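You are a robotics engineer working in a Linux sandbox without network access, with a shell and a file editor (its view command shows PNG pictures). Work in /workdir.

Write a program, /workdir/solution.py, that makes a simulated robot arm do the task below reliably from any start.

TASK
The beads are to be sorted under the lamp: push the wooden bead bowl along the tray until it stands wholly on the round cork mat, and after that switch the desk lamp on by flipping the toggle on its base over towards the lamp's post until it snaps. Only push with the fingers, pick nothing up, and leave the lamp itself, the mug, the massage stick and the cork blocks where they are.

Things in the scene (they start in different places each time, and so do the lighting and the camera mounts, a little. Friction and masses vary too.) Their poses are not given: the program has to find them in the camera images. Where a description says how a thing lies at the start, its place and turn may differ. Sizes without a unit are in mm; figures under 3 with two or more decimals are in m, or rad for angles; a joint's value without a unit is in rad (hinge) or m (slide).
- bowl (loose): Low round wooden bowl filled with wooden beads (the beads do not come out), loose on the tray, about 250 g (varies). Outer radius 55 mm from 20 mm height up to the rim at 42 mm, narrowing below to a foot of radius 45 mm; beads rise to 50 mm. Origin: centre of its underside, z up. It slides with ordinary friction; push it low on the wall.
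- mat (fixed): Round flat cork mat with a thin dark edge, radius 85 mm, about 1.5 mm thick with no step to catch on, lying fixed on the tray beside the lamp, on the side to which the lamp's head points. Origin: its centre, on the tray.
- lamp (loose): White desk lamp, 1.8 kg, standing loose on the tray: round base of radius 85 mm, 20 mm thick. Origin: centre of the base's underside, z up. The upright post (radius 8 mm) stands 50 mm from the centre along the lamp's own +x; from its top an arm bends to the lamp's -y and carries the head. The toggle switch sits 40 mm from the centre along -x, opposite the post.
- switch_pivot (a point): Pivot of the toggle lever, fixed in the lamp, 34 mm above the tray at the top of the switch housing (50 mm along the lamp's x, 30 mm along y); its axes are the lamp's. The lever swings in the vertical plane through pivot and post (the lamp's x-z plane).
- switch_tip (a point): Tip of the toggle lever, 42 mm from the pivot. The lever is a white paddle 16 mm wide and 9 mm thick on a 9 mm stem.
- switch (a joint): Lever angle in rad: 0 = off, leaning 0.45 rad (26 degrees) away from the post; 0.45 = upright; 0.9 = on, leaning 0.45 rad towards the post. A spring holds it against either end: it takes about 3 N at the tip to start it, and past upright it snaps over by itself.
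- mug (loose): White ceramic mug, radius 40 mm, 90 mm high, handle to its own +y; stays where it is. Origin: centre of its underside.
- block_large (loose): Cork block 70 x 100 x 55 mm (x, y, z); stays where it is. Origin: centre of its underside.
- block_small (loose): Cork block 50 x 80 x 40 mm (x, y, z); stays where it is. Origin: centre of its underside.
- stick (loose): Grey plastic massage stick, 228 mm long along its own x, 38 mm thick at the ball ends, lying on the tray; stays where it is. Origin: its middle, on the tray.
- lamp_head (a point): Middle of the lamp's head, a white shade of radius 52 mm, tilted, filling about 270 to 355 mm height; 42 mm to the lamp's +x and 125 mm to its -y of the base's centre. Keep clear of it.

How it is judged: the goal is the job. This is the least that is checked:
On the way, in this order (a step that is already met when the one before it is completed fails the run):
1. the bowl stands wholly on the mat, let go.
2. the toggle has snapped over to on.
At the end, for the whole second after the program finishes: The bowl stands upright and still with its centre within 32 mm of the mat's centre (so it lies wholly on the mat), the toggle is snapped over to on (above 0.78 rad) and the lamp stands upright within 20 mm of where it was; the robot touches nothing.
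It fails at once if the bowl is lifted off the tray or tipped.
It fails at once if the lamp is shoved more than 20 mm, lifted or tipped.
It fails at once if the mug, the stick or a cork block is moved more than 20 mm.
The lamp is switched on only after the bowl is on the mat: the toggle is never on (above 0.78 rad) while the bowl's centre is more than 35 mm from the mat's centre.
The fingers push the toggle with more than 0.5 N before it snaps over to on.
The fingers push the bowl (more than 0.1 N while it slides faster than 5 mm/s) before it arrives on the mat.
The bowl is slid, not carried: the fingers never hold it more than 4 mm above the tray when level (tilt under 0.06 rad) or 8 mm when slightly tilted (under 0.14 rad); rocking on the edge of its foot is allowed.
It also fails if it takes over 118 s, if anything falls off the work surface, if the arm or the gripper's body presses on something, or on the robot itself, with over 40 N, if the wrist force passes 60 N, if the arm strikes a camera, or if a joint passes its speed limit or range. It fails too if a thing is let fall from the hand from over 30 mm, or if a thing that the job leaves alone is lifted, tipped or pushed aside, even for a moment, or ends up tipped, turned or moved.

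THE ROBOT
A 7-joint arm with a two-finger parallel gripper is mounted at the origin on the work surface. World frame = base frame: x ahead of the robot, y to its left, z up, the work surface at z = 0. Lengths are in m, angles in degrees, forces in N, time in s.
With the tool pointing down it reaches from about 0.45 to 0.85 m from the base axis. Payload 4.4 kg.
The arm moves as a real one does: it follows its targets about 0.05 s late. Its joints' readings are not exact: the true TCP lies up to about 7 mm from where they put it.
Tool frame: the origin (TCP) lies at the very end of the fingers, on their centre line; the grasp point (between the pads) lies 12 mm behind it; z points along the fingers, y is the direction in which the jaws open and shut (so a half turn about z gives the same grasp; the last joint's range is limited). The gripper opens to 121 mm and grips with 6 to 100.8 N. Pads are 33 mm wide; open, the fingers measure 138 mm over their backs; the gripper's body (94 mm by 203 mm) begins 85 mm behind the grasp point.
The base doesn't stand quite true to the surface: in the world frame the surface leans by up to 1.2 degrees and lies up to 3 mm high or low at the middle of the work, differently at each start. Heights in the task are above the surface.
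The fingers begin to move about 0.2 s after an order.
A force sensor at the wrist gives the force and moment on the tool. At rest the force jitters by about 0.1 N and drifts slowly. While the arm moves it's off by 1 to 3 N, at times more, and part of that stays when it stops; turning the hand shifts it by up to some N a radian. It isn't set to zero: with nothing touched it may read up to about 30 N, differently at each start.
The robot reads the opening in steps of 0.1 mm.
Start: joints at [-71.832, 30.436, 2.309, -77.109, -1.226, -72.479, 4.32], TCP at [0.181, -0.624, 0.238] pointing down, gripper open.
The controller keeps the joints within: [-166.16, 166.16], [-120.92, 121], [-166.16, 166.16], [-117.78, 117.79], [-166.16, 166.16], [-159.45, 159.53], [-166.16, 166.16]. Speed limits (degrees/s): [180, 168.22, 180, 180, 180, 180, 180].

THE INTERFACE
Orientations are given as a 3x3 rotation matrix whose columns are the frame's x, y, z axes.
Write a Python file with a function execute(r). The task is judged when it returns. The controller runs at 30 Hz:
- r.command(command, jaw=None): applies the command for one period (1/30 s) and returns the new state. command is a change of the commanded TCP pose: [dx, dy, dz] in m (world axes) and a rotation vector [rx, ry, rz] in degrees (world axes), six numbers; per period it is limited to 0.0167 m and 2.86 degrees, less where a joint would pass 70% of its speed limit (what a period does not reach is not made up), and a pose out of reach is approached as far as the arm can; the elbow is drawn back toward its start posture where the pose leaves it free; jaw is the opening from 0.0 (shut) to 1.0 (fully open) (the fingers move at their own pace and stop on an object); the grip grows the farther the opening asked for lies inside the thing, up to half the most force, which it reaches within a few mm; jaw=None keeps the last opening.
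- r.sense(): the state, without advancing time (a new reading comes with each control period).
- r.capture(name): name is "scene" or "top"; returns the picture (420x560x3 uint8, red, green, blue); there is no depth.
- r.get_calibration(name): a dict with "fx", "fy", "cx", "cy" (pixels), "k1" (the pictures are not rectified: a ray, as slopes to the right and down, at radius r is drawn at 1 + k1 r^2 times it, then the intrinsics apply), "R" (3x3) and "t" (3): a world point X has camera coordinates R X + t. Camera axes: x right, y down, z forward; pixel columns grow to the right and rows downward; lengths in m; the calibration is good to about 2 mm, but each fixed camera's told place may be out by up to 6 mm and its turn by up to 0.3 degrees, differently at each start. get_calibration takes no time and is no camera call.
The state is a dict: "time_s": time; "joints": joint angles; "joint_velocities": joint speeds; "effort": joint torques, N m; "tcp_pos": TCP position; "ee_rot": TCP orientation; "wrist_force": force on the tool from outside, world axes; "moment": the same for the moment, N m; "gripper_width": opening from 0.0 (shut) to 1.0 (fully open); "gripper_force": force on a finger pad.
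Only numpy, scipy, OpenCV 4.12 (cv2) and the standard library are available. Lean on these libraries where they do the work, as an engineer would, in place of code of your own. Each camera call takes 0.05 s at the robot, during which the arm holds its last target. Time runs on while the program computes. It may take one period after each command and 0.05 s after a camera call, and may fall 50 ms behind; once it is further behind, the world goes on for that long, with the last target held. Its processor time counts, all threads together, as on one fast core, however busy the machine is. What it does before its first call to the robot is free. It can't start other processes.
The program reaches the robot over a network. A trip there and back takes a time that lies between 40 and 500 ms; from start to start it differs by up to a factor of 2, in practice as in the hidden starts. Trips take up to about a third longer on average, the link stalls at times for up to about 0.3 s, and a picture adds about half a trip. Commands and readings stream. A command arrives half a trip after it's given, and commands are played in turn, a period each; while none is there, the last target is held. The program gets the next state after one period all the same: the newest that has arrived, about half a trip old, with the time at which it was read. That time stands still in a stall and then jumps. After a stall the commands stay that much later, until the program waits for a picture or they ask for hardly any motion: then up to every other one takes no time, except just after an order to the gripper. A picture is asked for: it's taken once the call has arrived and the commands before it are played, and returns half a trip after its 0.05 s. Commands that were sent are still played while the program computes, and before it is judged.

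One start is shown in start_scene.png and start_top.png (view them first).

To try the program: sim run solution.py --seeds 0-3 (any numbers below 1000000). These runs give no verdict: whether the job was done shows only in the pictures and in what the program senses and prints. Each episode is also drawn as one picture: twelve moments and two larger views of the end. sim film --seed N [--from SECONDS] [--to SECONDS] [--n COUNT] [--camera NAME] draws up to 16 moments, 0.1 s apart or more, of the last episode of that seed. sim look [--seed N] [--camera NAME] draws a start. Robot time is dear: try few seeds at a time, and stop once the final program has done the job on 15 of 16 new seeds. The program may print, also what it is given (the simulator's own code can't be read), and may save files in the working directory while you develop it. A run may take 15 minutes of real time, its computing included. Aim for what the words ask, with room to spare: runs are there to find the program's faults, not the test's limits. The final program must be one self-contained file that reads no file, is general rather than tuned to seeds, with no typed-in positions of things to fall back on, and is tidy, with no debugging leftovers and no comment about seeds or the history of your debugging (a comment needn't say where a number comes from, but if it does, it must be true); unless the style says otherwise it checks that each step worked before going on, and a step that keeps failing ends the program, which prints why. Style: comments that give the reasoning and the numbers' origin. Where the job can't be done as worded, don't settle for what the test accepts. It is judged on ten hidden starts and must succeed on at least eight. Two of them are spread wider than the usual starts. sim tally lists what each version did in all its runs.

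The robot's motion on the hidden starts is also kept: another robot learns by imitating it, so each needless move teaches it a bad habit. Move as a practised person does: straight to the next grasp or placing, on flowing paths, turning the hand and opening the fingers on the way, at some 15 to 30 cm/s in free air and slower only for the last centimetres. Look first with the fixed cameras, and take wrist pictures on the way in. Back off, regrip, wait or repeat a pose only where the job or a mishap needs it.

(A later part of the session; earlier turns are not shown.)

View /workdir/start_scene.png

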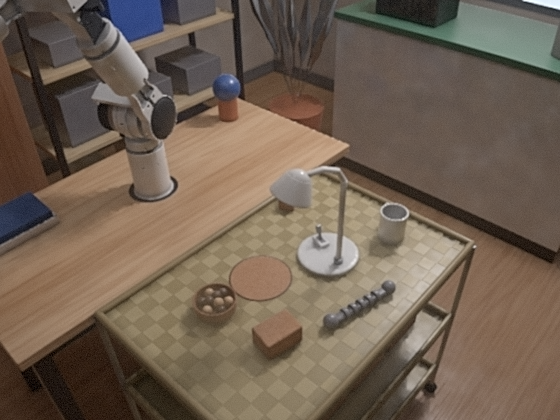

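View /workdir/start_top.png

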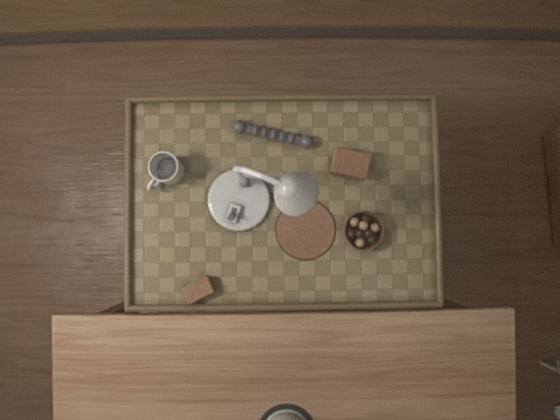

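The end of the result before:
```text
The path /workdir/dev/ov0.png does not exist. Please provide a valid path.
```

```bash
cd /workdir; cat > dev/v3.py <<'E'
from tp import *
import p1 as S
rows=[]
for s in (6,7,14,0):
    d=pickle.load(open(f'/workdir/dev/data/s{s}.pkl','rb'));v=S.View(Fake(d),'top')
    c=S.lookup(v.colour,v.project(S.grid(0.016)))
    f=lambda a:cv2.applyColorMap(np.clip(a,0,255).astype(np.uint8),cv2.COLORMAP_JET)
    rows.append(np.hstack([f(c[...,0]*640+64),f(c[...,1]*640+64),f((c[...,0]+c[...,1])*640+64)]))
cv2.imwrite('/workdir/dev/z.png',cv2.resize(np.vstack(rows),None,fx=1.6,fy=1.6))
E
python3 dev/v3.py
```

View /workdir/dev/z.png

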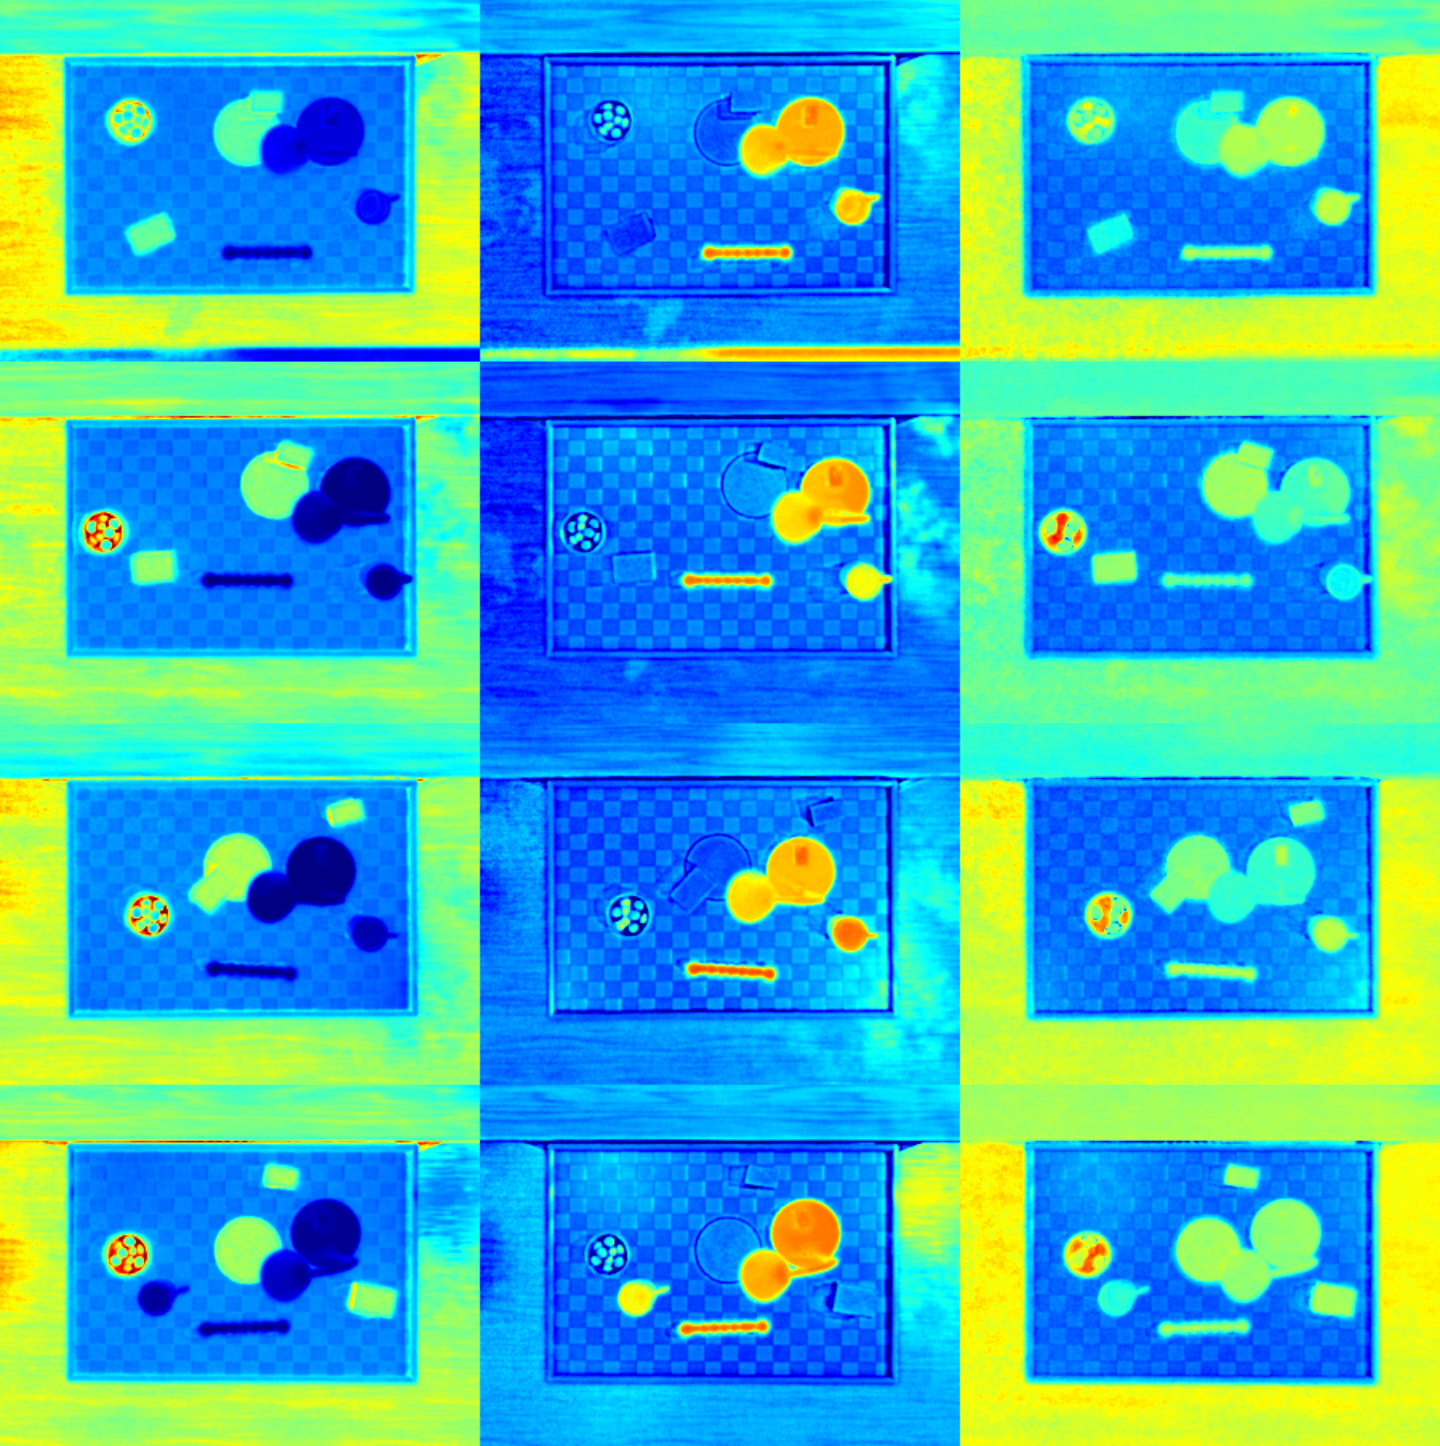

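```bash
cd /workdir; python3 - <<'E'
import re
s=open('dev/p1.py').read()
def rep(a,b):
    global s
    assert a in s,a
    s=s.replace(a,b)
i=s.index("        # Against the tray, cork");j=s.index("    @property\n    def eye")
s=s[:i]+'''        red, blue, light = cv2.split(self.colour)
        # Measured against the tray: cork is 0.09 to 0.14 redder; white and grey are 0.2
        # bluer and 0.1 less red, and glare lies that way too, so red + blue / 2 ignores it.
        self.cork = np.clip((red + blue / 2 - 0.025) / 0.04, 0, 1)
        self.white = np.clip((blue - red - 0.11) / 0.10, 0, 1)
        self.dark = np.clip(-light / 0.7, 0, 1)

'''+s[j:]
i=s.index("    def sees(");j=s.index("def stencil")
s=s[:i]+'''    def mask(self, bodies, grow=1):
        """Picture that is 0 where the convex bodies (sets of points) show, else 1."""
        clear = np.ones(self.colour.shape[:2], np.float32)
        for body in bodies:
            hull = cv2.convexHull(np.rint(self.project(body.reshape(-1, 3))).astype(np.int32))
            cv2.fillConvexPoly(clear, hull, 0)
        return cv2.erode(clear, np.ones((2 * grow + 1, 2 * grow + 1)))

    def clear_of(self, prisms, height):
        """Picture that is 0 where the prisms hide what lies at a height, else 1."""
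        circle = ring(1, 0, 16)[1]
        return self.mask([place(p[:3], np.sign(circle + 1e-6) * (p[3], p[4], 0) + p[5] * circle)
                          + stack(0, 0, [[max(p[6], height)], [p[7]]])
                          for p in prisms if p[7] > height])

    def evidence(self, channel, height, hidden_by=(), hidden=0.0):
        """Map of the plane at a height: +1 where the colour shows, -1 where it does not."""
        shown = np.where(self.clear_of(hidden_by, height) > 0, 2 * channel - 1, hidden)
        return lookup(shown.astype(np.float32), self.project(grid(height)))


'''+s[j:]
rep('''def best_yaw(pose, points, views, hidden_by=()):''','''def best_yaw(pose, points, view, hidden_by=()):''')
rep('''    score = sum((lookup(v.white, v.project(placed)) * v.sees(placed, hidden_by)).mean(axis=1)
                for v in views)
''','''    white = view.white * view.clear_of(hidden_by, points[:, 2].min())
    score = lookup(white, view.project(placed)).mean(axis=1)
''')
rep("overhang, [top])","overhang, top)");rep("handle, [top],","handle, top,")
rep('''        weight *= view.sees(placed, others) & (peak > 0) & (peak < len(at) - 1)
        if masked is not None:
            weight *= lookup(masked, pixel) == 0
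''','''        weight *= (peak > 0) & (peak < len(at) - 1) & (lookup(clear, pixel) > 0.9)
''')
rep("def find_edges(view, scene, name, reach, masked=None):","def find_edges(view, scene, name, reach, clear=1):")
rep('''    others = scene.prisms(without=[name])
    if name == "lamp":      # its shade may hide its own base
        others = np.vstack([others, prisms_at(pose, SOLIDS["lamp"][-1:])])
''','''    edges = outlines(name, eye)
    others = scene.prisms(without=[name])
    if name == "lamp":      # its shade may hide its own base
        others = np.vstack([others, prisms_at(pose, SOLIDS["lamp"][-1:])])
    clear = clear * view.clear_of(others, edges[0][0][0][0, 2])
''')
rep("mix in outlines(name, eye):","mix in edges:")
rep('''        placed = place(pose, points)
        pixel = view.project(placed)
''','''        pixel = view.project(place(pose, points))
''')
rep('''    """The tray is the largest patch that is neither red (floor, table) nor white."""''','''    """The tray is the largest greenish patch: floor and table have 0.07 more red + blue."""''')
rep("lookup((1 - top.cork) * (1 - top.white), top.project(grid(height))) > 0.5","lookup(top.colour, top.project(grid(height))) @ (RED + BLUE) < 0.05")
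i=s.index("    cork = np.min([v.evidence");j=s.index("def survey")
s=s[:i]+'''    cork = np.min([v.evidence(v.cork, solid[6], known, hidden=0.3) for v in views], axis=0)
    cork = np.where(on_tray, cork, -1)
    yaws = np.radians(np.arange(0, 180, 7.5))
    fill = np.array([match(cork, solid, yaw, surround=0) for yaw in yaws])
    if fill.max() < 0.4:
        raise Stop(f"the {name} is not to be seen on the tray")
    best = np.argpartition(-fill.ravel(), 15000)[:15000]
    k, i, j = np.unravel_index(best[fill.ravel()[best] > 0.4], fill.shape)
    poses = stack(GRID_X[i], GRID_Y[j], yaws[k])
    points, outward, _ = top_edges(solid, 4)
    inner, outer = (place(poses[:, None], points + s * outward) for s in (-0.004, 0.004))
    score = 0.5 * fill[k, i, j]
    for view in views:
        inside, outside = view.project(inner), view.project(outer)
        step = lookup(view.colour, inside) - lookup(view.colour, outside)
        edge = np.clip(np.linalg.norm(step * (2, 2, 1), axis=2) / 0.25, 0, 1)
        clear = lookup(view.clear_of(known, solid[6]), outside) > 0.9
        score += np.where(clear, edge, 0.3).mean(axis=1)
    return poses[score.argmax()]


'''+s[j:]
rep("ring(BOWL_RADIUS, 0.042, 40), 2 * RED), (ring(0.049, 0.042, 40), -LIGHT)]","ring(0.049, 0.042, 60), -LIGHT)]")
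rep("# the rim's outer edge, and its inner one against the dark beads","# the rim's inner edge, against the dark beads, is the clearest")
rep("3 * RED)]","4 * RED + 2 * BLUE)]")
open('dev/p1.py','w').write(s)
E
sed -i "/if n=='bowl': o.append/d" dev/tp.py
sim run dev/grab.py --seeds 24,29,36,37,39,41,46,53,58,59,69,71,76,77,81,82,91 > dev/o.txt; python3 dev/ren.py s <dev/o.txt >/dev/null
export OPENBLAS_NUM_THREADS=1; python3 dev/tp.py p1 6 7 14 0 1 2 3 10 17 19;  python3 dev/tp.py p1 6 7 14 37 39 71 77 82 91 29 46 81 24 36 41 53 58 59 69 76
```

View /workdir/dev/ov0.png

```text
6 1.28s lamp [ 0.5287  0.224  -0.0498] mat in lamp [ 0.01   -0.2037] tray [ 0.634 -0.004  0.   ] [0.304 0.438] lean [-0.02 -0.03] h 0.0004
     lamp -0.02±0.25(0.42) mat -0.04±0.34(0.29) bowl -0.06±0.32(0.27) mug 0.44±0.48(0.93) block_large 0.05±0.65(0.67) block_small -0.18±0.50(0.62)
     lamp -0.16±0.60(0.41) mat -0.19±0.32(0.39) bowl 0.19±0.33(0.13) mug 0.57±0.70(0.90) block_large -0.12±0.67(0.75) block_small -0.27±0.43(0.87)
7 1.25s lamp [ 0.5267  0.284  -0.0728] mat in lamp [-0.0057 -0.1973] tray [ 0.638 -0.006  0.   ] [0.304 0.436] lean [0.04 0.6 ] h 0.0011
     lamp 0.13±0.47(0.47) mat -0.06±0.33(0.48) bowl -0.01±0.44(0.28) mug 0.52±0.55(0.97) block_large -0.35±0.74(0.60) block_small -0.15±0.51(0.64)
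     lamp 0.14±0.47(0.63) mat -0.23±0.41(0.58) bowl 0.02±0.19(0.20) mug 0.39±0.59(0.72) block_large -0.08±0.79(0.53) block_small -0.00±0.60(0.74)
14 1.26s lamp [ 0.5699  0.1976 -0.08  ] mat in lamp [ 0.0062 -0.2064] tray [0.632 0.    0.   ] [0.302 0.434] lean [ 0.02 -0.29] h 0.001
     lamp 0.12±0.42(0.47) mat -0.19±0.27(0.42) bowl -0.18±0.49(0.26) mug 0.43±0.45(1.00) block_large -0.41±0.80(0.62) block_small -0.51±0.80(0.34)
     lamp 0.27±0.56(0.64) mat -0.08±0.39(0.53) bowl -0.14±0.26(0.18) mug 0.48±0.70(0.81) block_large -0.23±0.65(0.63) block_small -0.21±0.50(0.49)
0 1.29s lamp [0.5654 0.2114 0.2208] mat in lamp [-0.0012 -0.1955] tray [0.636 0.    0.   ] [0.302 0.434] lean [-0.12  0.45] h 0.0012
     lamp 0.05±0.28(0.43) mat -0.18±0.41(0.60) bowl -0.00±0.25(0.30) mug 0.26±0.35(0.67) block_large -0.10±0.74(0.69) block_small -0.10±0.55(0.68)
     lamp 0.17±0.34(0.53) mat -0.24±0.39(0.68) bowl 0.05±0.20(0.23) mug 0.27±0.44(0.59) block_large 0.02±0.65(0.51) block_small -0.11±0.67(0.83)
1 1.30s lamp [0.5999 0.1482 0.4644] mat in lamp [-0.0412 -0.2084] tray [0.6287 0.0056 0.0056] [0.3004 0.4364] lean [-0.19  0.11] h -0.0013
     lamp -0.08±0.32(0.62) mat -0.25±0.32(0.71) bowl 0.06±0.33(0.25) mug 0.45±0.48(0.98) block_large -0.28±0.71(0.57) block_small -0.10±0.36(0.77)
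     lamp 0.32±0.67(0.48) mat -0.11±0.25(0.87) bowl -0.02±0.17(0.18) mug 0.58±0.70(0.78) block_large -0.24±0.67(0.64) block_small 0.19±0.36(0.67)
2 1.29s lamp [0.5656 0.1471 0.0833] mat in lamp [-0.0092 -0.201 ] tray [0.64 0.   0.  ] [0.302 0.434] lean [0.39 0.41] h 0.0009
     lamp 0.18±0.42(0.50) mat -0.23±0.41(0.65) bowl 0.17±0.54(0.30) mug 0.51±0.54(0.98) block_large -0.24±0.78(0.62) block_small -0.11±0.61(0.45)
     lamp 0.24±0.51(0.66) mat -0.13±0.30(0.91) bowl -0.14±0.21(0.18) mug 0.28±0.57(0.67) block_large 0.00±0.75(0.69) block_small -0.13±0.52(0.45)
3 1.36s lamp [0.4847 0.1899 0.3498] mat in lamp [-0.0404 -0.2083] tray [ 0.636 -0.008  0.   ] [0.302 0.434] lean [ 1.09 -0.03] h -0.0006
     lamp 0.15±0.42(0.47) mat -0.28±0.41(0.76) bowl -0.11±0.39(0.98) mug 0.50±0.55(0.92) block_large -0.01±0.51(0.73) block_small 0.16±0.34(0.78)
     lamp 0.24±0.46(0.54) mat -0.28±0.38(0.95) bowl -0.27±0.41(0.96) mug 0.34±0.40(0.96) block_large 0.13±0.38(0.94) block_small 0.17±0.42(0.67)
10 1.23s lamp [ 0.6946  0.1816 -0.2413] mat in lamp [-0.0174 -0.2185] tray [0.638 0.    0.   ] [0.3   0.434] lean [-0.55  0.39] h 0.0003
     lamp -0.08±0.36(0.46) mat -0.09±0.33(0.48) bowl -0.01±0.30(0.32) mug 0.51±0.54(0.98) block_large -0.24±0.66(0.58) block_small 0.04±0.59(0.52)
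     lamp 0.07±0.40(0.58) mat -0.12±0.40(0.54) bowl -0.02±0.15(0.23) mug 0.38±0.59(0.71) block_large -0.14±0.70(0.76) block_small -0.14±0.60(0.39)
17 1.24s lamp [ 0.602   0.0595 -0.0911] mat in lamp [-0.0233 -0.2131] tray [0.6333 0.0025 0.0074] [0.3045 0.4364] lean [0.2  0.46] h -0.0011
     lamp -0.01±0.32(0.59) mat -0.21±0.37(0.42) bowl 0.08±0.24(0.30) mug 0.45±0.55(0.89) block_large -0.46±0.73(0.71) block_small 0.05±0.65(0.41)
     lamp 0.13±0.49(0.54) mat -0.10±0.26(0.64) bowl -0.11±0.20(0.15) mug 0.45±0.50(0.91) block_large -0.22±0.77(0.75) block_small -0.22±0.71(0.55)
19 1.02s lamp [0.551  0.2797 0.0843] mat in lamp [-0.0059 -0.2008] tray [ 0.638 -0.004  0.   ] [0.3   0.434] lean [0.27 0.33] h 0.0007
     lamp 0.09±0.36(0.41) mat -0.18±0.44(0.46) bowl 0.08±0.36(0.25) mug 0.40±0.44(0.90) block_large -0.32±0.73(0.69) block_small -0.20±0.55(0.68)
     lamp 0.16±0.43(0.58) mat -0.26±0.39(0.65) bowl -0.36±0.44(0.23) mug 0.37±0.44(0.98) block_large -0.06±0.70(0.53) block_small -0.14±0.52(0.73)
6 1.16s lamp [ 0.5287  0.224  -0.0498] mat in lamp [ 0.01   -0.2037] tray [ 0.634 -0.004  0.   ] [0.304 0.438] lean [-0.02 -0.03] h 0.0004
7 1.10s lamp [ 0.5267  0.284  -0.0728] mat in lamp [-0.0057 -0.1973] tray [ 0.638 -0.006  0.   ] [0.304 0.436] lean [0.04 0.6 ] h 0.0011
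14 1.22s lamp [ 0.5699  0.1976 -0.08  ] mat in lamp [ 0.0062 -0.2064] tray [0.632 0.    0.   ] [0.302 0.434] lean [ 0.02 -0.29] h 0.001
37 1.17s lamp [0.4791 0.25   0.2502] mat in lamp [-0.0316 -0.2073] tray [0.64  0.002 0.   ] [0.306 0.44 ] lean [-0.54 -1.22] h -0.0
39 1.19s lamp [0.5109 0.2465 0.1306] mat in lamp [ 0.0005 -0.1986] tray [ 0.64  -0.004  0.   ] [0.302 0.434] lean [0.18 0.31] h 0.0002
71 1.06s lamp [ 0.5146  0.2514 -0.0338] mat in lamp [-0.0293 -0.213 ] tray [ 0.636 -0.004  0.   ] [0.302 0.434] lean [0.11 0.26] h -0.0003
77 1.08s lamp [0.5254 0.2443 0.2391] mat in lamp [-0.0229 -0.2101] tray [ 0.638 -0.002  0.   ] [0.304 0.436] lean [-0.27 -0.62] h -0.0008
82 1.15s lamp [0.5211 0.2493 0.3622] mat in lamp [-0.0222 -0.1945] tray [ 0.6292 -0.006   0.    ] [0.3008 0.436 ] lean [-0.19  0.51] h -0.0001
91 1.21s lamp [ 0.4976  0.1773 -0.0564] mat in lamp [-0.023  -0.1939] tray [ 0.632 -0.004  0.   ] [0.302 0.434] lean [-0.08 -0.72] h 0.0004
29 1.09s lamp [ 0.5445  0.0379 -0.16  ] mat in lamp [-0.0171 -0.2249] tray [ 0.64  -0.008  0.   ] [0.302 0.434] lean [-0.16 -0.98] h -0.0008
46 1.05s lamp [ 0.5325  0.1059 -0.0212] mat in lamp [ 0.0113 -0.2191] tray [ 0.598 -0.01   0.   ] [0.344 0.436] lean [0.03 0.32] h -0.0008
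81 1.04s lamp [ 0.5071  0.0658 -0.3566] mat in lamp [-0.0161 -0.211 ] tray [ 0.632 -0.006  0.   ] [0.302 0.436] lean [ 0.86 -1.06] h 0.0
24 0.93s lamp [ 0.5229  0.065  -0.6345] mat in lamp [ 0.0256 -0.2034] tray [ 0.57  -0.004  0.   ] [0.364 0.442] lean [0.21 1.08] h -0.0005
36 1.06s lamp [ 0.5669  0.0611 -0.4508] mat in lamp [-0.0145 -0.2086] tray [ 0.638 -0.004  0.   ] [0.304 0.438] lean [-0.49 -0.43] h 0.0004
41 1.10s lamp [0.6157 0.1501 0.2261] mat in lamp [ 0.0032 -0.2131] tray [0.6302 0.002  0.    ] [0.3038 0.436 ] lean [ 0.09 -1.08] h 0.0002
53 1.29s lamp [0.6389 0.2055 0.2116] mat in lamp [-0.0356 -0.2026] tray [ 0.636 -0.004  0.   ] [0.302 0.434] lean [-0.42 -0.41] h 0.0003
58 1.14s lamp [ 0.5858  0.2199 -0.2672] mat in lamp [-0.0202 -0.2168] tray [ 0.568 -0.004  0.   ] [0.37   0.4484] lean [-0.8   0.27] h -0.0012
59 1.23s lamp [0.5787 0.2816 0.1789] mat in lamp [-0.0301 -0.2182] tray [ 0.566 -0.002  0.   ] [0.368 0.44 ] lean [ 0.09 -1.09] h 0.001
69 1.32s lamp [0.5773 0.2299 0.202 ] mat in lamp [-0.0092 -0.1971] tray [ 0.632 -0.002  0.   ] [0.302 0.436] lean [0.24 0.3 ] h 0.0011
76 1.25s lamp [ 0.5048  0.1289 -0.1517] mat in lamp [-0.0455 -0.2127] tray [0.636 0.004 0.   ] [0.302 0.434] lean [ 0.21 -0.46] h 0.0009
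```

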